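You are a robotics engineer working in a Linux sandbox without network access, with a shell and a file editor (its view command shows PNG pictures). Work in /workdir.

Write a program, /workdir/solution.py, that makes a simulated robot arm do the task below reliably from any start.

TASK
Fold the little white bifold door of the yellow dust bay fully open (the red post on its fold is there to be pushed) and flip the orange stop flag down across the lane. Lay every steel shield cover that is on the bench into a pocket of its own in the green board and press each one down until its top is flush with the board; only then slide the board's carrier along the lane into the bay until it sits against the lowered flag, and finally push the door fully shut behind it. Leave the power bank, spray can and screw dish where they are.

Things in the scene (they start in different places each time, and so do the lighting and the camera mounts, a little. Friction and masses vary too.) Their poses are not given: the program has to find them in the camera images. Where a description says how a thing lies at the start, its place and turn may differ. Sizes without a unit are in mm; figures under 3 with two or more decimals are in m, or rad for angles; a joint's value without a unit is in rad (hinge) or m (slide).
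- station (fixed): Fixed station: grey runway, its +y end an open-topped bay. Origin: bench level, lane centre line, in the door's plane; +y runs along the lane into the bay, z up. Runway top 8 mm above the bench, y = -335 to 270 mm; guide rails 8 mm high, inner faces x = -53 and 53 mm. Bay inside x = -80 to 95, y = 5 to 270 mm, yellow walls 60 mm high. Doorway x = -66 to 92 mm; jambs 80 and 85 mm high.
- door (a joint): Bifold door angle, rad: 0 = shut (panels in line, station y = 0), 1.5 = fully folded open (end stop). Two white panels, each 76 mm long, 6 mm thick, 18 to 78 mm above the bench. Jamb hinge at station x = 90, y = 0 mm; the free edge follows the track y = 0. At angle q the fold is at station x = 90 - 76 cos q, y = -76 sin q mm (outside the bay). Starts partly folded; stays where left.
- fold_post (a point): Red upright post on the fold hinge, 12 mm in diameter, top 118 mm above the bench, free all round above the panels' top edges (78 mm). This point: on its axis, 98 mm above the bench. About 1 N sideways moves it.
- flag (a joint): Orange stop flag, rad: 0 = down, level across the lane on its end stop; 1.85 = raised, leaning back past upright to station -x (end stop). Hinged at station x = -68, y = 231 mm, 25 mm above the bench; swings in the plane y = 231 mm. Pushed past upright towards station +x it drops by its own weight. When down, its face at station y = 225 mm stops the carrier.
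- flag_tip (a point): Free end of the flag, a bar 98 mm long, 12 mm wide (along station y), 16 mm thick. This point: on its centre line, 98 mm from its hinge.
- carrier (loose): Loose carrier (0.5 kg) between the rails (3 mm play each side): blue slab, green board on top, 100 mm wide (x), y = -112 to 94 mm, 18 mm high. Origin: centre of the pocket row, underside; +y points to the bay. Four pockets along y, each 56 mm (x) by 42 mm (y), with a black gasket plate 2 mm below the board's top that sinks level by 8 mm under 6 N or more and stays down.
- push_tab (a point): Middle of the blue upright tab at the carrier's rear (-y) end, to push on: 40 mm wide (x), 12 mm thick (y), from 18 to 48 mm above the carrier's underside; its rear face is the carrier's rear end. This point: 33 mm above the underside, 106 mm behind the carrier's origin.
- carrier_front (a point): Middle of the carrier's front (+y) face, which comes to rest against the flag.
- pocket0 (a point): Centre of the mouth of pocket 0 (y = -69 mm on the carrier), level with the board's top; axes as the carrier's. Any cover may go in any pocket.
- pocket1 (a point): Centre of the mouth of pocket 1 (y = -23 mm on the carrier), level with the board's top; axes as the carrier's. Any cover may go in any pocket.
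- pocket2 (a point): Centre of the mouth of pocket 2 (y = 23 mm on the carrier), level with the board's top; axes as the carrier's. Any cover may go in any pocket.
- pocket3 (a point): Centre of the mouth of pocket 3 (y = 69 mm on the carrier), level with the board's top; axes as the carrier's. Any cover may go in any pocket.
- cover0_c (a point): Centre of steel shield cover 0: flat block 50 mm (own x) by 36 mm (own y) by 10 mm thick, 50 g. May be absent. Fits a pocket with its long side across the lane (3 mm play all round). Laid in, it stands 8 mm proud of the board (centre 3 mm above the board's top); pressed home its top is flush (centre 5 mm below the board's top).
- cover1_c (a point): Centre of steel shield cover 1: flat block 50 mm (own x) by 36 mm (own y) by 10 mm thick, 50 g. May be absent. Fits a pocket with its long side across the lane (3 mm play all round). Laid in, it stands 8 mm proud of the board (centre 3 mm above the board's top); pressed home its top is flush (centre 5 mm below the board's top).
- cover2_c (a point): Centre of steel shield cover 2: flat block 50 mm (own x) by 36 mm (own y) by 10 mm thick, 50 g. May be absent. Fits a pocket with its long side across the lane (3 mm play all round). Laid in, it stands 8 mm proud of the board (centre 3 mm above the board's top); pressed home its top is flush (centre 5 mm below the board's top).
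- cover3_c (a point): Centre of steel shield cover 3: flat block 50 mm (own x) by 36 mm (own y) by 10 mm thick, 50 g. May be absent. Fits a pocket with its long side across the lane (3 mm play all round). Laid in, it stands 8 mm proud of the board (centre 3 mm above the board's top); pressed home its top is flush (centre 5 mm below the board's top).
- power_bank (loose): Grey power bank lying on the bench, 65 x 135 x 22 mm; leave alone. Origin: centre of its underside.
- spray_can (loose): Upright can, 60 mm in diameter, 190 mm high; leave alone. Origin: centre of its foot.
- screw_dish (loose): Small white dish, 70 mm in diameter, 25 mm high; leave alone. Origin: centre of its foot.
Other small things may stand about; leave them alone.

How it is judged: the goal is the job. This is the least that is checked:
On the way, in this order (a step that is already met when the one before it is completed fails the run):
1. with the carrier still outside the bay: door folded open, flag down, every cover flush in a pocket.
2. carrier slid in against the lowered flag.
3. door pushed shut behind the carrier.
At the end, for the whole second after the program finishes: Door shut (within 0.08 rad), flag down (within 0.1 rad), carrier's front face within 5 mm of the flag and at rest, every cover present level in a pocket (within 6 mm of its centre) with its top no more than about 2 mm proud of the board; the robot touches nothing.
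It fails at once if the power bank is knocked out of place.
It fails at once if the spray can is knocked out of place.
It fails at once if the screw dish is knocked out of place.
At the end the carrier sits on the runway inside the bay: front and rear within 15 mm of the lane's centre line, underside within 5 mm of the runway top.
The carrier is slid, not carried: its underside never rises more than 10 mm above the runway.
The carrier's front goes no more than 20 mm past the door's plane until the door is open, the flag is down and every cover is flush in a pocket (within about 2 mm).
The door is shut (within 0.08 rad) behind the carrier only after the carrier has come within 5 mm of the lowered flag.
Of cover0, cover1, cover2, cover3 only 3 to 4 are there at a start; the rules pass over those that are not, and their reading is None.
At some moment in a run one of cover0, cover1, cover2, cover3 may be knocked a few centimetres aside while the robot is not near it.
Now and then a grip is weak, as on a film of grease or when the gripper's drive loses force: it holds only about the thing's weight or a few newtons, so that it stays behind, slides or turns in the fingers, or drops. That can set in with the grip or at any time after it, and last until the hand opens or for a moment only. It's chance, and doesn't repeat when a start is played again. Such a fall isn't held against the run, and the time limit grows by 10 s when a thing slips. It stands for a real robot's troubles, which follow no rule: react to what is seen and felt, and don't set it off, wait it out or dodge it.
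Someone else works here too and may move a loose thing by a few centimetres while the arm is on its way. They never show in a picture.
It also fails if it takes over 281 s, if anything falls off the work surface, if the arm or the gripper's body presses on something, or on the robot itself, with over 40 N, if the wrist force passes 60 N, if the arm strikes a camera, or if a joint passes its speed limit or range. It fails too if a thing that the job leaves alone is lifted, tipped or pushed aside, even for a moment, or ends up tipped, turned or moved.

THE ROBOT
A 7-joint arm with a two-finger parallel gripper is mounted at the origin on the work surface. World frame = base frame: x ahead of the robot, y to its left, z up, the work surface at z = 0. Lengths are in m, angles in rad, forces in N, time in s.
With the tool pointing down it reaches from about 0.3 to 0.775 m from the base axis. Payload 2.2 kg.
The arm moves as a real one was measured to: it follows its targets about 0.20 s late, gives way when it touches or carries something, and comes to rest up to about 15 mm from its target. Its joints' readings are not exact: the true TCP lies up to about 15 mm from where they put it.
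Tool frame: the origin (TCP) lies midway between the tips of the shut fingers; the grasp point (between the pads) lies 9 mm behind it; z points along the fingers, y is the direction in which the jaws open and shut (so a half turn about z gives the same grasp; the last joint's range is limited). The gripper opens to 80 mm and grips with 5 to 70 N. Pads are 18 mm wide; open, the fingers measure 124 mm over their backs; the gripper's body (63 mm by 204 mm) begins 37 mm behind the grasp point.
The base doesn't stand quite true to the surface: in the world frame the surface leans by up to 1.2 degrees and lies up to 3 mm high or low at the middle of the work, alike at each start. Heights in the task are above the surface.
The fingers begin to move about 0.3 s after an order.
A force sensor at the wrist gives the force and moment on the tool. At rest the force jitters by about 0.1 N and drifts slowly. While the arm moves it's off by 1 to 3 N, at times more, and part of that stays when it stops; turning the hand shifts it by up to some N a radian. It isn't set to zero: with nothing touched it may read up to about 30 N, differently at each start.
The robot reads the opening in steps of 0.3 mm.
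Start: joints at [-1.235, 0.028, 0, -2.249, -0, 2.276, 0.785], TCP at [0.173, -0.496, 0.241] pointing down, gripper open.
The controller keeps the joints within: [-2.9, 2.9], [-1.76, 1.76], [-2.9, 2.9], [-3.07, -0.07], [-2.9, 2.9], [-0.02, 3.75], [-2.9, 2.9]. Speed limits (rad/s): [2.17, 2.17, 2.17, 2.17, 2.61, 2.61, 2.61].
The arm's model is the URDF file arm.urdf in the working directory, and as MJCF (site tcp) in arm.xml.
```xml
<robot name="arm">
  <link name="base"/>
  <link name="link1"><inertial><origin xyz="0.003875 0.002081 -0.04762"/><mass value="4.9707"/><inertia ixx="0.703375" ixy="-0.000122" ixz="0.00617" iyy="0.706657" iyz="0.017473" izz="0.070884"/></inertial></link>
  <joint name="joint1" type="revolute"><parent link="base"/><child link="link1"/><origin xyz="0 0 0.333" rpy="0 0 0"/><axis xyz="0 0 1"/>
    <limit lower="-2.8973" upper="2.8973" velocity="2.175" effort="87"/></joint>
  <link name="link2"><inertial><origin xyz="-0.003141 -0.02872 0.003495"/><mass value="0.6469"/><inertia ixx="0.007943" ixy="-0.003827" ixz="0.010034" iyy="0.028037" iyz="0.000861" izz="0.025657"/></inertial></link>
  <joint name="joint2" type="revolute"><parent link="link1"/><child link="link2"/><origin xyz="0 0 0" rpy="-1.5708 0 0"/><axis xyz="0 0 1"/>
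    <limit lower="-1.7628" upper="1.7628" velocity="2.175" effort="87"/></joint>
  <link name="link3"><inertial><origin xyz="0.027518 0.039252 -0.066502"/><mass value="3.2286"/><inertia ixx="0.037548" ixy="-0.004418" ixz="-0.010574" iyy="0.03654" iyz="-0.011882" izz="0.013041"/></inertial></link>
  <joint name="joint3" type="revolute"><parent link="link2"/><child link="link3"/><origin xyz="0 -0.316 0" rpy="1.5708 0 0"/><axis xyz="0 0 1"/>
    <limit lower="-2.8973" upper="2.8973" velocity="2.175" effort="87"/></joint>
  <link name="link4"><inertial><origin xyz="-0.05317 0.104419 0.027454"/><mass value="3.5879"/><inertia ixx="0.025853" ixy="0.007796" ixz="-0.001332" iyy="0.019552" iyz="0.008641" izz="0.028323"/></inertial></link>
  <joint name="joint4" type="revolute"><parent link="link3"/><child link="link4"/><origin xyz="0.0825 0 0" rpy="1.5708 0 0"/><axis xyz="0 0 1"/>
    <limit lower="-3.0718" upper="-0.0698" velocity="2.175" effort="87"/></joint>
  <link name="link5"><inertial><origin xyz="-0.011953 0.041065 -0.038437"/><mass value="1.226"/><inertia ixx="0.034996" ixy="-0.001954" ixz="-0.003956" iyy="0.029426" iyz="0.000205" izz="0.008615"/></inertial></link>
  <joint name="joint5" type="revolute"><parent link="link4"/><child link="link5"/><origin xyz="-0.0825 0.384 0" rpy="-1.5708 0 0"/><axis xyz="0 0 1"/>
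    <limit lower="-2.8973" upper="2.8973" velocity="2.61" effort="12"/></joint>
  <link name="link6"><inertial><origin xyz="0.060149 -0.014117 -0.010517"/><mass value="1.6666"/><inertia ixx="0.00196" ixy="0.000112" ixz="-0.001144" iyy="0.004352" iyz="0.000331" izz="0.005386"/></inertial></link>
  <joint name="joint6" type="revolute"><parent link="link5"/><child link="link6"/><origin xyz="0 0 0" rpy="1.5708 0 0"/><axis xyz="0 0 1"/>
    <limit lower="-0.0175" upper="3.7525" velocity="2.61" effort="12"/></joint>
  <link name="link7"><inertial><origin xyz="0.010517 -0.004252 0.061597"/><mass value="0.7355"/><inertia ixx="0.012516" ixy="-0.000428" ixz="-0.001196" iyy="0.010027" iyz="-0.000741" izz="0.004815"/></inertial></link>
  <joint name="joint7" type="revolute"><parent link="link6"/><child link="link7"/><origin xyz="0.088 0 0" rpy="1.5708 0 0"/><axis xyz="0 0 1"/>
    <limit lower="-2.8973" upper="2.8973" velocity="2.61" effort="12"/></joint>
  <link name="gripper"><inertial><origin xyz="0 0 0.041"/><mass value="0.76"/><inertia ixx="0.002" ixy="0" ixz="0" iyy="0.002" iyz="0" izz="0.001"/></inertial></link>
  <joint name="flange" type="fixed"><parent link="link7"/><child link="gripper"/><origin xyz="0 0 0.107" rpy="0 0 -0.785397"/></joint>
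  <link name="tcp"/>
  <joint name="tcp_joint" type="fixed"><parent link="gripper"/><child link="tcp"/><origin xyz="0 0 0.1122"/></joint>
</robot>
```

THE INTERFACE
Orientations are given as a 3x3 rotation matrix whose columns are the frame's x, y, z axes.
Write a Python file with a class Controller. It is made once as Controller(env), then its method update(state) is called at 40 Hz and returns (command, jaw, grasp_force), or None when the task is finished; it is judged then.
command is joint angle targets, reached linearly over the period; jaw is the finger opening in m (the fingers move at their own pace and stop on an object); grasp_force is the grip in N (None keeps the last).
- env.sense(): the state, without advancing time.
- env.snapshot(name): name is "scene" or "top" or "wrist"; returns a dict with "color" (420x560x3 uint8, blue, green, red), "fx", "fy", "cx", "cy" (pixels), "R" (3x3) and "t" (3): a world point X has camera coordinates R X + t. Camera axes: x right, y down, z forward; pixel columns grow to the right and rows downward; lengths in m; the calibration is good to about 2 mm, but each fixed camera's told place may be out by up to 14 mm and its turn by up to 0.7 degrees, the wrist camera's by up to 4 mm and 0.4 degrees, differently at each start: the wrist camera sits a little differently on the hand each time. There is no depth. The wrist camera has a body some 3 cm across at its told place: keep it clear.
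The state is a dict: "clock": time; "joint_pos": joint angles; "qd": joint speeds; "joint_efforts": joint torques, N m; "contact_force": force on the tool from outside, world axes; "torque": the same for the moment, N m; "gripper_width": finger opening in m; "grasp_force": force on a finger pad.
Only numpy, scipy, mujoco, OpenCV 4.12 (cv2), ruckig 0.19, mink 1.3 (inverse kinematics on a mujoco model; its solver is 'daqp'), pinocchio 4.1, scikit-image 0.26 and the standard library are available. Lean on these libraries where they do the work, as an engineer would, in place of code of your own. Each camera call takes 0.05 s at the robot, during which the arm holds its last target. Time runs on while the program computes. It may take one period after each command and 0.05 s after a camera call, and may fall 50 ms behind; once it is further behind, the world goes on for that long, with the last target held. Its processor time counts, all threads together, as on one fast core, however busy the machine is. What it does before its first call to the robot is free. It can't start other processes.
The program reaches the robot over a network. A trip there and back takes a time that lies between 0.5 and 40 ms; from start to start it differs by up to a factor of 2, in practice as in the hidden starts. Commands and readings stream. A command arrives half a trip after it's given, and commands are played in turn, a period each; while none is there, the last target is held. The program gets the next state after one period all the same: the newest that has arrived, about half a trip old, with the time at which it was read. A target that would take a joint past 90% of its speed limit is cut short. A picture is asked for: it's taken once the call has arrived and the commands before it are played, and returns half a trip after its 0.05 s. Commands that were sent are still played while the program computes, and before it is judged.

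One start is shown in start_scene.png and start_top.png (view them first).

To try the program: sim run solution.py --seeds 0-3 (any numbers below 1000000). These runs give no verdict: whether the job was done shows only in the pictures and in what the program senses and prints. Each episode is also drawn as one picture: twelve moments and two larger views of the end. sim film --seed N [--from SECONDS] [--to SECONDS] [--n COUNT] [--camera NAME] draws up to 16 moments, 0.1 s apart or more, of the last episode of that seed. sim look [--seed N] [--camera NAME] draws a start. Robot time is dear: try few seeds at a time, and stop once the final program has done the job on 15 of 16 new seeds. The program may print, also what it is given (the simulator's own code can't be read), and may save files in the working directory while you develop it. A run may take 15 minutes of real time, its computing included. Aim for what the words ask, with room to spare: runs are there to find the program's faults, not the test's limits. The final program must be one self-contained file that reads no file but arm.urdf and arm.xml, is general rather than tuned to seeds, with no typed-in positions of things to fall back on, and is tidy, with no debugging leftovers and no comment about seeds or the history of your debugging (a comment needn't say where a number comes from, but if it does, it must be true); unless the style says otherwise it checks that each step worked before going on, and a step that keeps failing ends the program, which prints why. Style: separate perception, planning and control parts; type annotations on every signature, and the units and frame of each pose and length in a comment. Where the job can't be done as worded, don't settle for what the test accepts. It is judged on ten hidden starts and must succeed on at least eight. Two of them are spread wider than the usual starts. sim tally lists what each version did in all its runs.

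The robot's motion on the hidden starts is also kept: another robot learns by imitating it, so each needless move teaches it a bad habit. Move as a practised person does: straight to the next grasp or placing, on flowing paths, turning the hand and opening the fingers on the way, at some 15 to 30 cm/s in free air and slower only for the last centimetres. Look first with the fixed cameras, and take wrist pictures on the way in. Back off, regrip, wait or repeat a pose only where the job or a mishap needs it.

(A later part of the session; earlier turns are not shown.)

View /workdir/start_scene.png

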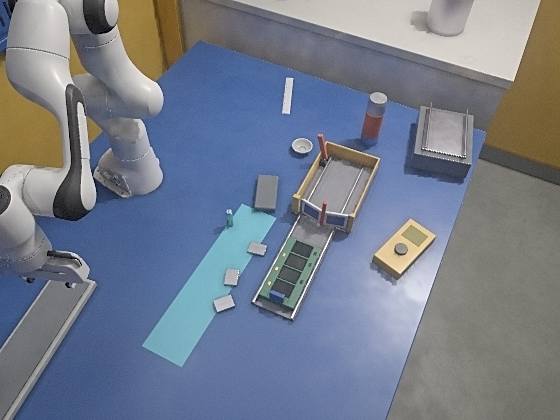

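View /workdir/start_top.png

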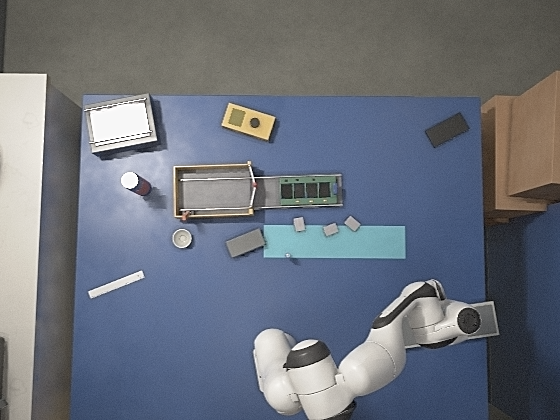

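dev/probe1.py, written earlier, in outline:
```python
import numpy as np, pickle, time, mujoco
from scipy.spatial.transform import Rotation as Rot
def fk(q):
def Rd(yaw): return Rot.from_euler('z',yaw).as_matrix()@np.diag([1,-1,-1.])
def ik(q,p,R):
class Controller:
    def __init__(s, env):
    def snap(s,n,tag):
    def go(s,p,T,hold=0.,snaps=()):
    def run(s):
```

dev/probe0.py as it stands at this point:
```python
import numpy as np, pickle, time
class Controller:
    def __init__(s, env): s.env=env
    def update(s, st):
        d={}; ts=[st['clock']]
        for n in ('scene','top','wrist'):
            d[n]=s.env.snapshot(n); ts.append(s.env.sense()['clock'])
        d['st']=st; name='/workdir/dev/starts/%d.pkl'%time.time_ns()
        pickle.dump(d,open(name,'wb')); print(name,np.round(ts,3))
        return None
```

```bash
mkdir -p /workdir/dev/src; cd /workdir/dev/src; cat > 1_head.py <<'E'
"""Fit the shield covers into the carrier, slide it into the dust bay and shut the door.

The file has four parts: the model of the scene, perception, planning and control.

Lengths are in m, angles in rad, forces in N and times in s, unless marked as pixels (px).
Frames (a Pose is a 4x4 matrix that takes a thing's own coordinates into the frame named):
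  world    the arm's base as the joint readings give it. The readings are some mm off, so the
           station is located in it anew from close by before every contact.
  station  origin on the bench, on the lane's centre line in the door's plane; +y into the bay.
  carrier  origin under the middle of the pocket row; axes about as the station's.
  cover    origin in the middle of the top face; x along the long side, z up.
  tool     origin between the fingertips; z along the fingers, y the way the jaws move.
"""
from __future__ import annotations

import itertools
from collections import deque
from collections.abc import Callable, Generator, Sequence
from dataclasses import dataclass, field, replace
from enum import Enum
from functools import cached_property
from typing import Any

import cv2
import mink
import mujoco
import numpy as np
import ruckig
from scipy.optimize import linear_sum_assignment

Array = np.ndarray
Pose = np.ndarray
State = dict[str, Any]
Steps = Generator[None, None, Any]  # a routine that yields once per control period

cv2.setNumThreads(1)


class Mishap(Exception):
    """A step did not work and may be tried again."""


class Failure(Exception):
    """The job cannot go on."""


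# ======================================================================================
# Geometry
# ======================================================================================

def rotation(rotvec: Sequence[float]) -> Array:
    return cv2.Rodrigues(np.asarray(rotvec, float))[0]


def rigid(shift: Sequence[float] = (0, 0, 0), rotvec: Sequence[float] = (0, 0, 0)) -> Pose:
    pose = np.eye(4)
    pose[:3, :3], pose[:3, 3] = rotation(rotvec), shift
    return pose


def planar(x: float, y: float, z: float, yaw: float = 0.0) -> Pose:
    return rigid((x, y, z), (0, 0, yaw))


def inverse(pose: Pose) -> Pose:
    return np.linalg.inv(pose)


def apply(pose: Pose, points: Array) -> Array:
    return np.asarray(points) @ pose[:3, :3].T + pose[:3, 3]


def yaw_of(pose: Pose) -> float:
    return float(np.arctan2(pose[1, 0], pose[0, 0]))


def tilt_of(pose: Pose) -> float:
    """Angle between a pose's z axis and the vertical of the frame it is given in."""
    return float(np.arccos(min(1.0, abs(pose[2, 2]))))


def wrap(angle: float, period: float = 2 * np.pi) -> float:
    return (angle + period / 2) % period - period / 2


def norm(vector: Array) -> float:
    return float(np.linalg.norm(vector))


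@dataclass(frozen=True)
class Box:
    """A box between the corners `low` and `high` of a frame that `pose` places."""
    low: tuple[float, float, float]
    high: tuple[float, float, float]
    pose: Pose = field(default_factory=lambda: np.eye(4))

    def moved(self, pose: Pose) -> Box:
        return Box(self.low, self.high, pose @ self.pose)

    def corners(self) -> Array:
        return apply(self.pose, list(itertools.product(*zip(self.low, self.high))))


def rectangle(half_x: float, half_y: float, z: float = 0.0, x: float = 0.0, y: float = 0.0) -> Array:
    """Corners of a level rectangle centred on (x, y, z), anticlockwise."""
    return np.array([(x + i * half_x, y + j * half_y, z)
                     for i, j in ((-1, -1), (1, -1), (1, 1), (-1, 1))])


def along(start: Array, end: Array, spacing: float) -> Array:
    """Evenly spread points on a segment, none on its ends."""
    count = max(2, round(norm(end - start) / spacing))
    return start + np.outer((np.arange(count) + 0.5) / count, end - start)


# ======================================================================================
# Model of the scene
# ======================================================================================

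# Station frame.
RUNWAY_TOP = 0.008
RUNWAY = (Box((-0.059, -0.335, 0), (0.059, 0.270, RUNWAY_TOP)),
          Box((-0.059, -0.335, 0), (-0.053, 0.270, 0.016)),
          Box((0.053, -0.335, 0), (0.059, 0.270, 0.016)))
BAY = (Box((-0.086, 0.005, 0), (-0.080, 0.276, 0.060)),
       Box((0.095, 0.005, 0), (0.101, 0.276, 0.060)),
       Box((-0.086, 0.270, 0), (0.101, 0.276, 0.060)),
       Box((-0.086, -0.005, 0), (-0.066, 0.005, 0.080)),
       Box((0.092, -0.005, 0), (0.104, 0.005, 0.085)))
DOOR_HINGE_X, DOOR_PANEL, DOOR_OPEN = 0.090, 0.076, 1.5
POST_RADIUS, POST_TOP = 0.006, 0.118
FLAG_HINGE, FLAG_LENGTH, FLAG_RAISED = (-0.068, 0.231, 0.025), 0.098, 1.85
FLAG_FACE_Y = 0.225

# Carrier frame.
BOARD_TOP, BOARD_HALF_X, BOARD_REAR, BOARD_FRONT = 0.018, 0.050, -0.112, 0.094
BOARD = Box((-BOARD_HALF_X, BOARD_REAR, 0), (BOARD_HALF_X, BOARD_FRONT, BOARD_TOP))
TAB = Box((-0.020, BOARD_REAR, BOARD_TOP), (0.020, -0.100, 0.048))
POCKET_Y, POCKET_HALF = (-0.069, -0.023, 0.023, 0.069), (0.028, 0.021)
LAID_HEIGHT = 0.008  # of a cover's top over the board before it is pressed

# Cover frame.
COVER_SIZE, COVER_THICKNESS = (0.050, 0.036), 0.010
COVER = Box((-0.025, -0.018, -COVER_THICKNESS), (0.025, 0.018, 0))
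MIN_COVERS = 3

# Tool frame.
PAD_HALF_X, TIP_THICKNESS, PAD_LENGTH = 0.009, 0.0147, 0.018
BODY_HALF, BODY_Z = (0.0315, 0.102), -0.046
MAX_OPENING = 0.080
POINTING_DOWN = rigid(rotvec=(np.pi, 0, 0))


def post_xy(door: float) -> Array:
    """Axis of the red post at a door angle, station frame."""
    return np.array([DOOR_HINGE_X - DOOR_PANEL * np.cos(door), -DOOR_PANEL * np.sin(door)])


def post_box(door: float) -> Box:
    """The part of the post that stands above the panels, station frame."""
    return Box((-POST_RADIUS, -POST_RADIUS, 0.078), (POST_RADIUS, POST_RADIUS, POST_TOP),
               planar(*post_xy(door), 0))


def door_boxes(door: float) -> list[Box]:
    """Both panels and the post, station frame."""
    panel = Box((-0.004, -0.004, 0.018), (DOOR_PANEL + 0.004, 0.004, 0.078))
    return [panel.moved(planar(*post_xy(door), 0, yaw)) for yaw in (door, np.pi - door)] + [post_box(door)]


def flag_box(angle: float) -> Box:
    """The flag's bar, station frame."""
    return Box((0.015, -0.006, -0.008), (FLAG_LENGTH, 0.006, 0.008), rigid(FLAG_HINGE, (0, -angle, 0)))


def finger_boxes(opening: float) -> list[Box]:
    """Tip and shank of both fingers, tool frame."""
    face = opening / 2
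    finger = (Box((-PAD_HALF_X, face, -PAD_LENGTH), (PAD_HALF_X, face + TIP_THICKNESS, 0)),
              Box((-0.011, face + 0.008, BODY_Z), (0.011, face + 0.022, -PAD_LENGTH)))
    return [box.moved(planar(0, 0, 0, turn)) for turn in (0, np.pi) for box in finger]


class Pocket(Enum):
    EMPTY = "empty"
    LAID = "laid"
    FLUSH = "flush"


@dataclass(eq=False)
class Cover:
    """A cover that is not in a pocket."""
    pose: Pose  # station frame
    seen: int = -1  # number of the last wrist picture that showed it


@dataclass
class Scene:
    """What the robot believes about its surroundings."""
    station: Pose  # world frame
    carrier: Pose  # station frame
    door: float = 0.0
    flag: float = FLAG_RAISED
    loose: list[Cover] = field(default_factory=list)
    pockets: list[Pocket] = field(default_factory=lambda: [Pocket.EMPTY] * len(POCKET_Y))
    bystanders: list[Box] = field(default_factory=list)  # things to leave alone, station frame

    def pocket(self, index: int, height: float = 0.0) -> Pose:
        """A cover in a pocket with its top `height` over the board, station frame."""
        return self.carrier @ planar(0, POCKET_Y[index], BOARD_TOP + height)

    def pocket_holding(self, cover: Pose) -> int | None:
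        """The pocket that a cover (station frame) lies squarely in, if any."""
        for index in range(len(POCKET_Y)):
            offset = inverse(self.pocket(index)) @ cover
            if (np.abs(offset[:2, 3]).max() < 0.0045 and abs(wrap(yaw_of(offset), np.pi)) < 0.15
                    and tilt_of(offset) < 0.12):
                return index
        return None

    def covers_accounted(self) -> int:
        return len(self.loose) + sum(state is not Pocket.EMPTY for state in self.pockets)

    def carrier_gap(self) -> float:
        """Distance from the carrier's front to the lowered flag."""
        return FLAG_FACE_Y - float(apply(self.carrier, (0, BOARD_FRONT, 0))[1])

    def obstacles(self, without: Cover | None = None) -> list[Box]:
        """Everything the hand could run into, station frame."""
        laid = [self.pocket(i, LAID_HEIGHT) for i, state in enumerate(self.pockets) if state is Pocket.LAID]
        covers = [cover.pose for cover in self.loose if cover is not without]
        return [*RUNWAY, *BAY, *door_boxes(self.door), flag_box(self.flag), *self.bystanders,
                BOARD.moved(self.carrier), TAB.moved(self.carrier), *map(COVER.moved, laid + covers)]


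E
cat > 2_perc.py <<'E'
# ======================================================================================
# Perception
# ======================================================================================

class View:
    """One picture, and where it was taken from."""

    def __init__(self, shot: dict[str, Any]) -> None:
        self.image: Array = shot["color"]
        self.lens = np.array([[shot["fx"], 0, shot["cx"]], [0, shot["fy"], shot["cy"]], [0, 0, 1]])
        self.from_world: Pose = np.eye(4)  # world frame into camera frame
        self.from_world[:3, :3], self.from_world[:3, 3] = shot["R"], shot["t"]
        self.blocked = np.zeros(self.image.shape[:2], np.uint8)  # pixels that the hand hides

    @cached_property
    def bgr(self) -> Sequence[Array]:
        return cv2.split(cv2.GaussianBlur(self.image.astype(np.float32), (3, 3), 0.6))

    @cached_property
    def steel(self) -> Array:
        """High on bare metal; low on the bench, the mat and the board."""
        return self.bgr[2] - 0.5 * self.bgr[0]

    @cached_property
    def green(self) -> Array:
        blue, green, red = self.bgr
        return green - np.maximum(red, blue)

    @cached_property
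    def yellow(self) -> Array:
        blue, green, red = self.bgr
        return np.minimum(green, red) - blue

    @cached_property
    def is_green(self) -> Array:
        return self.green > 0.07 * self.bgr[1] + 3

    @cached_property
    def is_red(self) -> Array:
        """Red or orange, but not yellow."""
        blue, green, red = self.bgr
        return red - np.maximum(green, blue) > np.maximum(0.2 * red + 4, 1.1 * (green - blue))

    def eye(self) -> Array:
        """The camera's place, world frame."""
        return inverse(self.from_world)[:3, 3]

    def project(self, points: Array) -> Array:
        """World points to pixels."""
        local = apply(self.from_world, points) @ self.lens.T
        return local[..., :2] / np.maximum(local[..., 2:], 0.01)

    def homography(self, plane: Pose) -> Array:
        """From x, y in a plane (world frame) to pixels."""
        return self.lens @ (self.from_world @ plane)[:3, [0, 1, 3]]

    def onto(self, plane: Pose, pixels: Array) -> Array:
        """Where the rays through pixels meet a plane (world frame), as x, y in it."""
        pixels = np.asarray(pixels, float).reshape(-1, 1, 2)
        return cv2.perspectiveTransform(pixels, np.linalg.inv(self.homography(plane)))[:, 0]

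    def rectified(self, channel: Array, plane: Pose, half: tuple[int, int], cell: float) -> Array:
        """A channel as seen square on to a plane (world frame), `half` cells each way from its origin."""
        grid = np.array([[cell, 0, -half[0] * cell], [0, cell, -half[1] * cell], [0, 0, 1]])
        return cv2.warpPerspective(channel, self.homography(plane) @ grid, (2 * half[0] + 1, 2 * half[1] + 1),
                                   flags=cv2.INTER_LINEAR | cv2.WARP_INVERSE_MAP)

    def mask(self, boxes: Sequence[Box], margin: int = 0) -> Array:
        """The pixels that boxes (world frame) cover, grown by `margin` px."""
        mask = np.zeros_like(self.blocked)
        for box in boxes:
            hull = cv2.convexHull(np.rint(self.project(box.corners())).astype(np.int32))
            cv2.fillConvexPoly(mask, hull, 1)
        return cv2.dilate(mask, np.ones((2 * margin + 1,) * 2, np.uint8)) if margin else mask


def sample(channel: Array, pixels: Array, outside: float = 0.0) -> Array:
    """Interpolated values of a channel at pixels (N x 2 or N x M x 2)."""
    if not pixels.size:
        return np.zeros(pixels.shape[:-1])
    grid = pixels.astype(np.float32).reshape(len(pixels), -1, 2)
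    values = cv2.remap(channel, grid, None, cv2.INTER_LINEAR, borderValue=outside)
    return values.reshape(pixels.shape[:-1])


@dataclass(frozen=True)
class Edges:
    """Points on a model's edges; a channel of the picture falls off towards `outward`."""
    points: Array
    tangent: Array
    outward: Array

    @staticmethod
    def line(start: Sequence[float], end: Sequence[float], outward: Sequence[float], spacing: float) -> Edges:
        start, end = np.asarray(start, float), np.asarray(end, float)
        points = along(start, end, spacing)
        ones = np.ones((len(points), 1))
        return Edges(points, ones * (end - start) / norm(end - start), ones * np.asarray(outward))

    @staticmethod
    def outline(corners: Array, spacing: float, hole: bool = False) -> Edges:
        """The rim of a level face, or of a hole in one, from its anticlockwise corners."""
        sides = zip(corners, np.roll(corners, -1, axis=0))
        return Edges.join([Edges.line(a, b, np.cross(b - a, (0, 0, -1 if hole else 1)) / norm(b - a), spacing)
                           for a, b in sides])

    @staticmethod
    def silhouette(box: Box, eye: Array, spacing: float) -> Edges:
        """The edges of a box that bound it as seen from `eye`."""
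        bounds, eye, lines = np.array([box.low, box.high]), apply(inverse(box.pose), eye), []
        for (a, b), i, j in itertools.product(((0, 1), (0, 2), (1, 2)), (0, 1), (0, 1)):
            if ((eye[a] > bounds[i, a]) == i) != ((eye[b] > bounds[j, b]) == j):
                ends, outward = bounds.copy(), np.zeros(3)
                ends[:, a], ends[:, b] = bounds[i, a], bounds[j, b]
                outward[a], outward[b] = 2 * i - 1, 2 * j - 1
                lines.append(Edges.line(ends[0], ends[1], outward, spacing))
        return Edges.join(lines).moved(box.pose)

    @staticmethod
    def join(parts: Sequence[Edges]) -> Edges:
        return Edges(*(np.vstack([getattr(part, name) for part in parts])
                       for name in ("points", "tangent", "outward")))

    def moved(self, pose: Pose) -> Edges:
        turn = pose[:3, :3].T
        return Edges(apply(pose, self.points), self.tangent @ turn, self.outward @ turn)

    def subset(self, keep: Array) -> Edges:
        return Edges(self.points[keep], self.tangent[keep], self.outward[keep])

    def in_picture(self, view: View) -> tuple[Array, Array]:
        """Pixels and outward unit normals of edges given in the world frame."""
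        pixels = view.project(self.points)
        run = view.project(self.points + 1e-4 * self.tangent) - pixels
        normals = run[:, ::-1] * (1, -1) / (np.linalg.norm(run, axis=1, keepdims=True) + 1e-12)
        side = np.sum(normals * (view.project(self.points + 1e-4 * self.outward) - pixels), axis=1)
        return pixels, normals * np.sign(side)[:, None]

    def visible(self, view: View, hidden: Array, reach: float = 0.0) -> Edges:
        """Those edge points (world frame) that are clear of a mask, tested `reach` px further out."""
        pixels, normals = self.in_picture(view)
        return self.subset(sample(hidden, pixels + reach * normals, outside=1) == 0)


@dataclass(frozen=True)
class Cue:
    """Edges (world frame), the channel that shows them and the least step that counts."""
    edges: Edges
    channel: Array
    step: float


@dataclass(frozen=True)
class Alignment:
    params: Array
    matched: Array  # per edge point: whether it came to lie on an edge of the picture


def find_steps(cue: Cue, pixels: Array, normals: Array, radius: float) -> tuple[Array, Array]:
    """Offset (px) along each normal to the steepest fall within `radius`, and whether it counts."""
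    offsets = np.arange(-radius - 1.5, radius + 1.6, 0.5)
    profile = sample(cue.channel, pixels[:, None] + offsets[:, None] * normals[:, None], outside=np.nan)
    fall, offsets = np.nan_to_num(profile[:, :-4] - profile[:, 4:]), offsets[2:-2]
    best = 1 + np.argmax((fall * (1 - 0.4 * (offsets / radius) ** 2))[:, 1:-1], axis=1)
    before, peak, after = (fall[np.arange(len(fall)), best + k] for k in (-1, 0, 1))
    refinement = 0.25 * (after - before) / np.maximum(2 * peak - before - after, 1e-3)
    return offsets[best] + np.clip(refinement, -0.5, 0.5), peak > cue.step


def align(view: View, cues: Sequence[Cue], move: Callable[[Array, Array], Array],
          spread: Sequence[float], radii: Sequence[float]) -> Alignment:
    """Fit parameters so that the model's edges lie on the picture's.

    `move(params, points)` displaces the edge points (world frame), `spread` is how far each
    parameter is expected to be from zero, and `radii` are the search ranges (px) of the rounds.
    """
    edges = Edges.join([cue.edges for cue in cues])
    cuts = np.cumsum([len(cue.edges.points) for cue in cues])[:-1]
    normals, spread = edges.in_picture(view)[1], np.asarray(spread)
    scaled, matched = np.zeros(len(spread)), np.zeros(len(normals), bool)
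    for radius in radii:
        pixels = view.project(move(scaled * spread, edges.points))
        found = [find_steps(*args, radius) for args in zip(cues, np.split(pixels, cuts), np.split(normals, cuts))]
        offsets, valid = (np.concatenate(column) for column in zip(*found))
        slopes = np.stack([np.sum(normals * (view.project(move((scaled + nudge) * spread, edges.points)) - pixels), 1)
                           for nudge in 0.01 * np.eye(len(spread))], axis=1) / 0.01
        change = np.zeros(len(spread))
        for tolerance in np.geomspace(radius, max(0.6, radius / 5), 5):
            weights = 0.5 * valid / (1 + ((offsets - slopes @ change) / tolerance) ** 2) ** 2
            change = np.linalg.solve(slopes.T * weights @ slopes + np.eye(len(spread)),
                                     slopes.T @ (weights * offsets) - scaled)
        scaled += change
        matched = valid & (np.abs(offsets - slopes @ change) < 1.3)
    return Alignment(scaled * spread, matched)


def displaced(pivot: Pose, params: Array) -> Pose:
    """The motion made of a shift and a turn in the axes of `pivot`, in the frame `pivot` is given in."""
    return pivot @ rigid(params[:3], params[3:6]) @ inverse(pivot)


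# ---- The wrist camera's place on the hand --------------------------------------------

def pad_edges(opening: float) -> Edges:
    """Edges of the dark finger pads as the wrist camera sees them, tool frame; outward is into the pad."""
    lines = []
    for side in (-1, 1):
        near, far, seam = (side * (opening / 2 + depth) for depth in (0.0015, 0.0080, PAD_SEAM))
        lines += [Edges.line((PAD_FRONT, near, 0), (PAD_FRONT, far, 0), (0, 0, -1), 0.0006),
                  Edges.line((PAD_FRONT, seam, -0.002), (PAD_FRONT, seam, -0.015), (0, -side, 0), 0.001),
                  Edges.line((PAD_REAR, near, PAD_HEEL), (PAD_REAR, far, PAD_HEEL), (1, 0, 0), 0.0006)]
    return Edges.join(lines)


PAD_FRONT, PAD_REAR, PAD_HEEL, PAD_SEAM = 0.0088, -0.0088, -0.018, 0.010  # tool frame


def measure_mount_error(view: View, tool: Pose, opening: float) -> Pose | None:
    """Where the fingers seem to be, in the tool frame, through the wrist camera as it is told to sit."""
    edges = pad_edges(opening).moved(tool)
    pixels, normals = edges.in_picture(view)
    shifts = np.array(list(itertools.product(np.arange(-0.006, 0.0061, 0.0008), repeat=3)))
    tries = view.project(edges.points + (shifts @ tool[:3, :3].T)[:, None])
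    falls = sample(view.bgr[0], tries - 1.5 * normals) - sample(view.bgr[0], tries + 1.5 * normals)
    seeming = tool @ rigid(shifts[np.argmax(np.clip(falls, -30, 30).sum(axis=1))])
    fit = align(view, [Cue(pad_edges(opening).moved(seeming), view.bgr[0], 10)],
                lambda params, points: apply(displaced(seeming, params), points),
                (0.002, 0.002, 0.002, 0.003, 0.003, 0.003), (3, 2))
    if fit.matched.mean() < 0.55:
        return None
    return inverse(tool) @ seeming @ rigid(fit.params[:3], fit.params[3:])


# ---- Station and carrier --------------------------------------------------------------

BOARD_CENTRE_Y, BOARD_HALF_Y = (BOARD_FRONT + BOARD_REAR) / 2, (BOARD_FRONT - BOARD_REAR) / 2
BOARD_RIM = Edges.outline(rectangle(BOARD_HALF_X, BOARD_HALF_Y, BOARD_TOP, y=BOARD_CENTRE_Y), 0.005)
POCKET_RIMS = Edges.join([Edges.outline(rectangle(*POCKET_HALF, BOARD_TOP, y=y), 0.004, hole=True)
                          for y in POCKET_Y])


def board_shift(view: View, carrier: Pose, hidden: Array, reach: tuple[int, int]) -> Array | None:
    """Shift in the carrier's own x, y that lays it (world frame) on the green; `reach` in 2 mm cells."""
    cell, half = 0.002, (31, 66)
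    x, y = np.meshgrid(*(np.arange(-n, n + 1) * cell for n in half))
    pocket = (np.abs(x) < POCKET_HALF[0]) & (np.abs(y[..., None] - POCKET_Y).min(axis=2) < POCKET_HALF[1])
    board = (np.abs(x) < BOARD_HALF_X) & (np.abs(y - BOARD_CENTRE_Y) < BOARD_HALF_Y) & ~pocket
    evidence = (view.is_green * np.float32(1.3) - np.float32(0.3)) * (hidden == 0)
    flat = view.rectified(evidence, carrier @ planar(0, 0, BOARD_TOP), (half[0] + reach[0], half[1] + reach[1]), cell)
    scores = cv2.matchTemplate(flat, np.where(board, 1, -1).astype(np.float32), cv2.TM_CCORR)
    shifts = np.stack(np.meshgrid(*(np.arange(-n, n + 1) * cell for n in reach)), axis=2)
    best = np.unravel_index(np.argmax(scores * (1 - 1.5 * np.linalg.norm(shifts, axis=2))), scores.shape)
    return shifts[best] if scores[best] > 0.35 * board.sum() else None


def align_station(view: View, scene: Scene, pivot: Array, spread: Sequence[float],
                  radii: Sequence[float], hidden: Array, sharp: bool) -> tuple[int, int]:
    """Refine the poses of station and carrier; returns the edge points matched on board and bay.

    The station turns about `pivot` (station frame). `spread` covers its shift and turn, then the
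    carrier's x, y and yaw on the runway. `sharp` says that the pockets' rims can be made out.
    """
    carrier, eye = scene.station @ scene.carrier, view.eye()
    walls = [box.moved(scene.station) for box in BAY]
    bay = Edges.join([Edges.silhouette(box, eye, 0.005) for box in walls])
    cues = [Cue(BOARD_RIM.moved(carrier).visible(view, hidden), view.green, 5),
            Cue(POCKET_RIMS.moved(carrier).visible(view, hidden), view.bgr[1] if sharp else view.green,
                15 if sharp else 5),
            Cue(bay.visible(view, hidden).visible(view, view.mask(walls), reach=2.5), view.yellow, 10)]
    on_board = len(cues[0].edges.points) + len(cues[1].edges.points)
    about = scene.station @ rigid(pivot)

    def move(params: Array, points: Array) -> Array:
        whole = displaced(about, params)
        slide = displaced(carrier, np.array([params[6], params[7], 0, 0, 0, params[8]]))
        return np.vstack([apply(whole @ slide, points[:on_board]), apply(whole, points[on_board:])])

    fit = align(view, cues, move, spread, radii)
    if fit.matched.sum() < max(30, 0.35 * len(fit.matched)):
        return 0, 0
    scene.station = displaced(about, fit.params) @ scene.station
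    scene.carrier = scene.carrier @ planar(fit.params[6], fit.params[7], 0, fit.params[8])
    return int(fit.matched[:on_board].sum()), int(fit.matched[on_board:].sum())


def align_far(view: View, scene: Scene) -> bool:
    """Refine the station and carrier as a fixed camera sees them."""
    spread = (0.01, 0.01, 0.002, 0.002, 0.002, 0.05, 0.002, 0.01, 0.01)
    hidden = view.mask([TAB.moved(scene.station @ scene.carrier)])
    return min(align_station(view, scene, np.zeros(3), spread, (4, 3, 2), hidden, sharp=False)) > 0


def find_station(view: View) -> Scene | None:
    """Station and carrier in a fixed camera's picture, from the green board and the yellow bay."""
    plane = planar(0, 0, RUNWAY_TOP + BOARD_TOP)
    green = cv2.morphologyEx(view.is_green.astype(np.uint8), cv2.MORPH_CLOSE, np.ones((5, 5), np.uint8))
    wall_tops = np.vstack([along(*box.corners()[[1, 7]], 0.01) for box in BAY[:3]])
    best_score, best = 8.0, None
    for contour in cv2.findContours(green, cv2.RETR_EXTERNAL, cv2.CHAIN_APPROX_NONE)[0]:
        centre, size, yaw = fit_rectangle(view.onto(plane, contour))
        if not (0.16 < size[0] < 0.26 and 0.07 < size[1] < 0.14):
            continue
        for turn, y in itertools.product((-np.pi / 2, np.pi / 2), np.arange(-0.28, -0.09, 0.004)):
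            station = planar(*centre, 0, yaw + turn) @ planar(0, -y - BOARD_CENTRE_Y, 0)
            score = sample(view.yellow, view.project(apply(station, wall_tops))).clip(-5).mean()
            if score > best_score:
                best_score, best = score, Scene(station, planar(0, y, RUNWAY_TOP))
    return best if best is not None and align_far(view, best) and align_far(view, best) else None


def find_red_part(view: View, station: Pose, shape: Callable[[float], Box], angles: Array) -> float | None:
    """The angle at which the post or the flag covers the most red or orange, if it is in sight."""
    evidence = (view.is_red * np.float32(1.6) - np.float32(0.6)) * (view.blocked == 0)
    scores, areas = [], []
    for angle in angles:
        hull = cv2.convexHull(view.project(shape(angle).moved(station).corners()).astype(np.float32))
        x, y, width, height = cv2.boundingRect(hull)
        window = evidence[max(y, 0):max(y + height + 1, 0), max(x, 0):max(x + width + 1, 0)]
        mask = np.zeros(window.shape, np.uint8)
        if mask.size:
            cv2.fillConvexPoly(mask, np.rint(hull - (max(x, 0), max(y, 0))).astype(np.int32), 1)
        scores.append(float((window * mask).sum()))
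        areas.append(cv2.contourArea(hull))
    best = int(np.argmax(scores))
    if scores[best] < max(4.0, 0.15 * areas[best]):
        return None
    return float(np.average(angles, weights=np.maximum(np.array(scores) - 0.85 * scores[best], 0)))


def find_door(view: View, station: Pose) -> float | None:
    return find_red_part(view, station, post_box, np.arange(-0.2, DOOR_OPEN + 0.21, 0.025))


def find_flag(view: View, station: Pose) -> float | None:
    return find_red_part(view, station, flag_box, np.arange(-0.2, FLAG_RAISED + 0.21, 0.05))


# ---- Covers and bystanders ------------------------------------------------------------

COVER_RIM = Edges.outline(rectangle(COVER_SIZE[0] / 2, COVER_SIZE[1] / 2), 0.0015)


def fit_rectangle(points: Array) -> tuple[Array, Array, float]:
    """Centre, sides (long first) and direction of the long side of the least rectangle round 2-D points."""
    centre, size, degrees = cv2.minAreaRect((points * 1000).astype(np.float32))
    return np.array(centre) / 1000, np.sort(size)[::-1] / 1000, np.radians(degrees + 90 * (size[1] > size[0]))


@dataclass(frozen=True)
class Patch:
    """A compact grey patch, as it would lie on a level plane."""
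    pose: Pose  # station frame, x along the long side
    size: Array
    fill: float  # share of its bounding rectangle


def find_patches(view: View, station: Pose, plane: Pose, half: tuple[int, int]) -> list[Patch]:
    """Patches that are greyer than their surroundings within `half` 2 mm cells of `plane` (station frame)."""
    cell = 0.002
    flat = view.rectified(view.steel * (view.blocked == 0), station @ plane, half, cell)
    patches = []
    for level in range(24, 125, 7):
        mask = cv2.morphologyEx((flat > level).astype(np.uint8), cv2.MORPH_OPEN, np.ones((3, 3), np.uint8))
        for contour in cv2.findContours(mask, cv2.RETR_LIST, cv2.CHAIN_APPROX_SIMPLE)[0]:
            area = -cv2.contourArea(contour, oriented=True) * cell ** 2
            if 0.001 < area < 0.012:
                centre, size, yaw = fit_rectangle((contour[:, 0] - half) * cell)
                patches.append(Patch(plane @ planar(*centre, 0, yaw), size + cell, area / size.prod()))
    return patches


def distinct(poses: Sequence[Pose], distance: float) -> list[Pose]:
    """The poses that are at least `distance` in x, y from every one kept before them."""
    kept: list[Pose] = []
    for pose in poses:
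        if all(norm(pose[:2, 3] - other[:2, 3]) > distance for other in kept):
            kept.append(pose)
    return kept


def patches_like(patches: Sequence[Patch], size: Sequence[float], scales: tuple[float, float],
                 fill: float) -> list[Patch]:
    """The patches of about a size, the most alike first."""
    def unlikeness(patch: Patch) -> float:
        return float(np.ptp(patch.size / size) + 0.5 * np.abs(patch.size / size - 1).mean() - patch.fill)

    alike = [patch for patch in patches if patch.fill > fill and np.ptp(patch.size / size) < 0.25
             and scales[0] < np.mean(patch.size / size) < scales[1]]
    return sorted(alike, key=unlikeness)


def colour_of(view: View, cover: Pose) -> Array:
    """Median blue, green and red on the middle of a cover's top (world frame)."""
    grid = [(x, y, 0) for x in np.linspace(-0.016, 0.016, 7) for y in np.linspace(-0.012, 0.012, 7)]
    pixels = view.project(apply(cover, grid))
    pixels = pixels[sample(view.blocked, pixels, outside=1) == 0]
    return np.array([np.median(sample(channel, pixels)) if len(pixels) else 0.0 for channel in view.bgr])


def looks_like_steel(view: View, cover: Pose) -> bool:
    """Whether a cover's top (world frame) is a light, neutral grey, unlike a gasket or the bench."""
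    colour = colour_of(view, cover)
    return bool(colour[2] > 95 and np.ptp(colour) < 0.22 * colour.max())


def align_cover(view: View, pose: Pose, spread: Sequence[float], radii: Sequence[float],
                hidden: Array, least_share: float = 0.6) -> Pose | None:
    """Refine a cover's pose (world frame) on the rim of its top, of which `least_share` must show."""
    edges = COVER_RIM.moved(pose).visible(view, hidden)
    fit = align(view, [Cue(edges, view.steel, 8)], lambda params, points: apply(displaced(pose, params), points),
                spread, radii)
    if fit.matched.sum() < max(least_share * len(COVER_RIM.points), 0.6 * len(edges.points)):
        return None
    return pose @ rigid(fit.params[:3], fit.params[3:])


def covers_from_far(view: View, station: Pose, patches: Sequence[Patch]) -> list[Pose]:
    """Covers in a fixed camera's picture, station frame."""
    covers = []
    for guess in distinct([patch.pose for patch in patches_like(patches, COVER_SIZE, (0.8, 1.25), 0.8)], 0.025):
        pose = align_cover(view, station @ guess, (0.003, 0.003, 1e-4, 1e-3, 1e-3, 0.15), (2, 1.5), view.blocked)
        if pose is not None and looks_like_steel(view, pose):
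            covers.append(inverse(station) @ pose)
    return covers


def covers_from_near(view: View, station: Pose, patches: Sequence[Patch]) -> list[Pose]:
    """Covers in a wrist picture, station frame; a cover's seeming size tells how high it lies."""
    eye, guesses, covers = apply(inverse(station), view.eye()), [], []
    for patch in patches_like(patches, COVER_SIZE, (0.8, 1.55), 0.8):
        guesses.append(patch.pose.copy())
        guesses[-1][:3, 3] = eye + (patch.pose[:3, 3] - eye) / np.mean(patch.size / COVER_SIZE)
    for guess in distinct(guesses, 0.02):
        if looks_like_steel(view, station @ guess):
            pose = align_cover(view, station @ guess, (0.005, 0.005, 0.008, 0.05, 0.05, 0.1), (5, 3, 2), view.blocked)
            if pose is not None and -0.02 < (inverse(station) @ pose)[2, 3] < 0.07:
                covers.append(inverse(station) @ pose)
    return distinct(covers, 0.02)


def low_bystanders(patches: Sequence[Patch]) -> list[Box]:
    """The power bank and the screw dish, station frame."""
    boxes = []
    for size, height, fill in (((0.135, 0.065), 0.022, 0.8), ((0.070, 0.070), 0.025, 0.7)):
        for pose in distinct([patch.pose for patch in patches_like(patches, size, (0.88, 1.2), fill)], 0.05):
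            half = np.array(size) / 2 + 0.003
            boxes.append(Box((*-half, 0), (*half, height), planar(*pose[:2, 3], 0, yaw_of(pose))))
    return boxes


def standing_cells(view: View, station: Pose) -> list[Box]:
    """Slim deep-blue things, such as a battery cell, that stand on the bench; station frame."""
    depth = cv2.morphologyEx(view.steel, cv2.MORPH_BLACKHAT, np.ones((13, 13), np.uint8))
    blue, green, red = view.bgr
    mask = (depth > 20) & (red < 0.55 * blue) & (green > red + 12) & (blue > green + 12)
    count, labels, stats, _ = cv2.connectedComponentsWithStats(mask.astype(np.uint8))
    eye, boxes = apply(inverse(station), view.eye()), []
    for label in 1 + np.flatnonzero(stats[1:, cv2.CC_STAT_AREA] >= 15):
        shadow = view.onto(station, np.argwhere(labels == label)[:, ::-1])
        reach = np.linalg.norm(shadow - eye[:2], axis=1)
        foot = shadow[reach < reach.min() + 0.016].mean(axis=0)
        if np.ptp(reach) > 0.025 and fit_rectangle(shadow)[1][1] < 0.035:
            height = max(0.07, eye[2] * np.ptp(reach) / reach.max())
            boxes.append(Box((-0.014, -0.014, 0), (0.014, 0.014, height), planar(*foot, 0)))
    return boxes


E
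cat > ../tp.py <<'E'
import pickle,glob,time,sys,numpy as np,cv2
sys.path.insert(0,'/workdir/dev')
open('/workdir/dev/part.py','w').write(''.join(open(f).read() for f in sorted(glob.glob('/workdir/dev/src/*.py'))))
from part import *
from probe1 import fk
np.set_printoptions(precision=2,suppress=True,linewidth=180)
D=[pickle.load(open(f'/workdir/dev/starts/s{s}.pkl','rb')) for s in range(20)]
def tool_of(q):
    p,R,_=fk(q); T=np.eye(4); T[:3,:3]=R; T[:3,3]=p; return T
def drawbox(im,v,b,col,f=1,off=(0,0)):
    P=(v.project(b.corners())-off+.5)*f-.5
    for i in range(8):
        for k in (1,2,4):
            if i&k==0: cv2.line(im,tuple(np.rint(P[i]*8).astype(int).tolist()),tuple(np.rint(P[i|k]*8).astype(int).tolist()),col,1,cv2.LINE_AA,3)
def drawpts(im,v,pts,col,f=1,off=(0,0)):
    for p in (v.project(pts)-off+.5)*f-.5: cv2.circle(im,tuple(np.rint(p).astype(int).tolist()),0,col,-1)
def grid(ims,n):
    ims=list(ims)+[ims[0]*0]*(-len(ims)%n); return np.vstack([np.hstack(ims[i:i+n]) for i in range(0,len(ims),n)])
E
cd /workdir; cat > dev/t1.py <<'E'
from tp import *
ims=[]
for s,d in enumerate(D):
    v=View(d['wrist']); T=tool_of(d['st']['joint_pos']); t0=time.process_time()
    e=measure_mount_error(v,T,d['st']['gripper_width']); t1=time.process_time()
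    out=[]
    for n in ('top','scene'):
        v=View(d[n]); sc=find_station(v)
        if sc is None: print('none',n); continue
        P=find_patches(v,sc.station,planar(-.1,-.1,.01),(200,260)); C=covers_from_far(v,sc.station,P)
        B=low_bystanders(P) if n=='top' else standing_cells(v,sc.station)
        out.append((n,sc.station[:2,3]*1000,round(yaw_of(sc.station),3),sc.carrier[:2,3]*1000,len(C),len(B),np.array([find_door(v,sc.station) or np.nan,find_flag(v,sc.station) or np.nan])))
        if s<6:
            off=(130,120) if n=='top' else (130,120); im=cv2.resize(v.image[off[1]:off[1]+240,off[0]:off[0]+300],None,fx=2,fy=2,interpolation=cv2.INTER_CUBIC)
            for b in [*BAY,*B,BOARD.moved(sc.carrier)]+[COVER.moved(c) for c in C]: drawbox(im,v,b.moved(sc.station),(0,0,255),2,off)
            ims.append(im)
    print(s,None if e is None else e[:3,3]*1000,round(t1-t0,3),round(time.process_time()-t1,3),*out[0],'|',*out[-1])
cv2.imwrite('dev/m.png',grid(ims,3))
E
python dev/t1.py
```

View /workdir/dev/m.png

```text
none top
none scene
Traceback (most recent call last):
  File "/workdir/dev/t1.py", line 17, in <module>
    print(s,None if e is None else e[:3,3]*1000,round(t1-t0,3),round(time.process_time()-t1,3),*out[0],'|',*out[-1])
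                                                                                                ~~~^^^
IndexError: list index out of range
```

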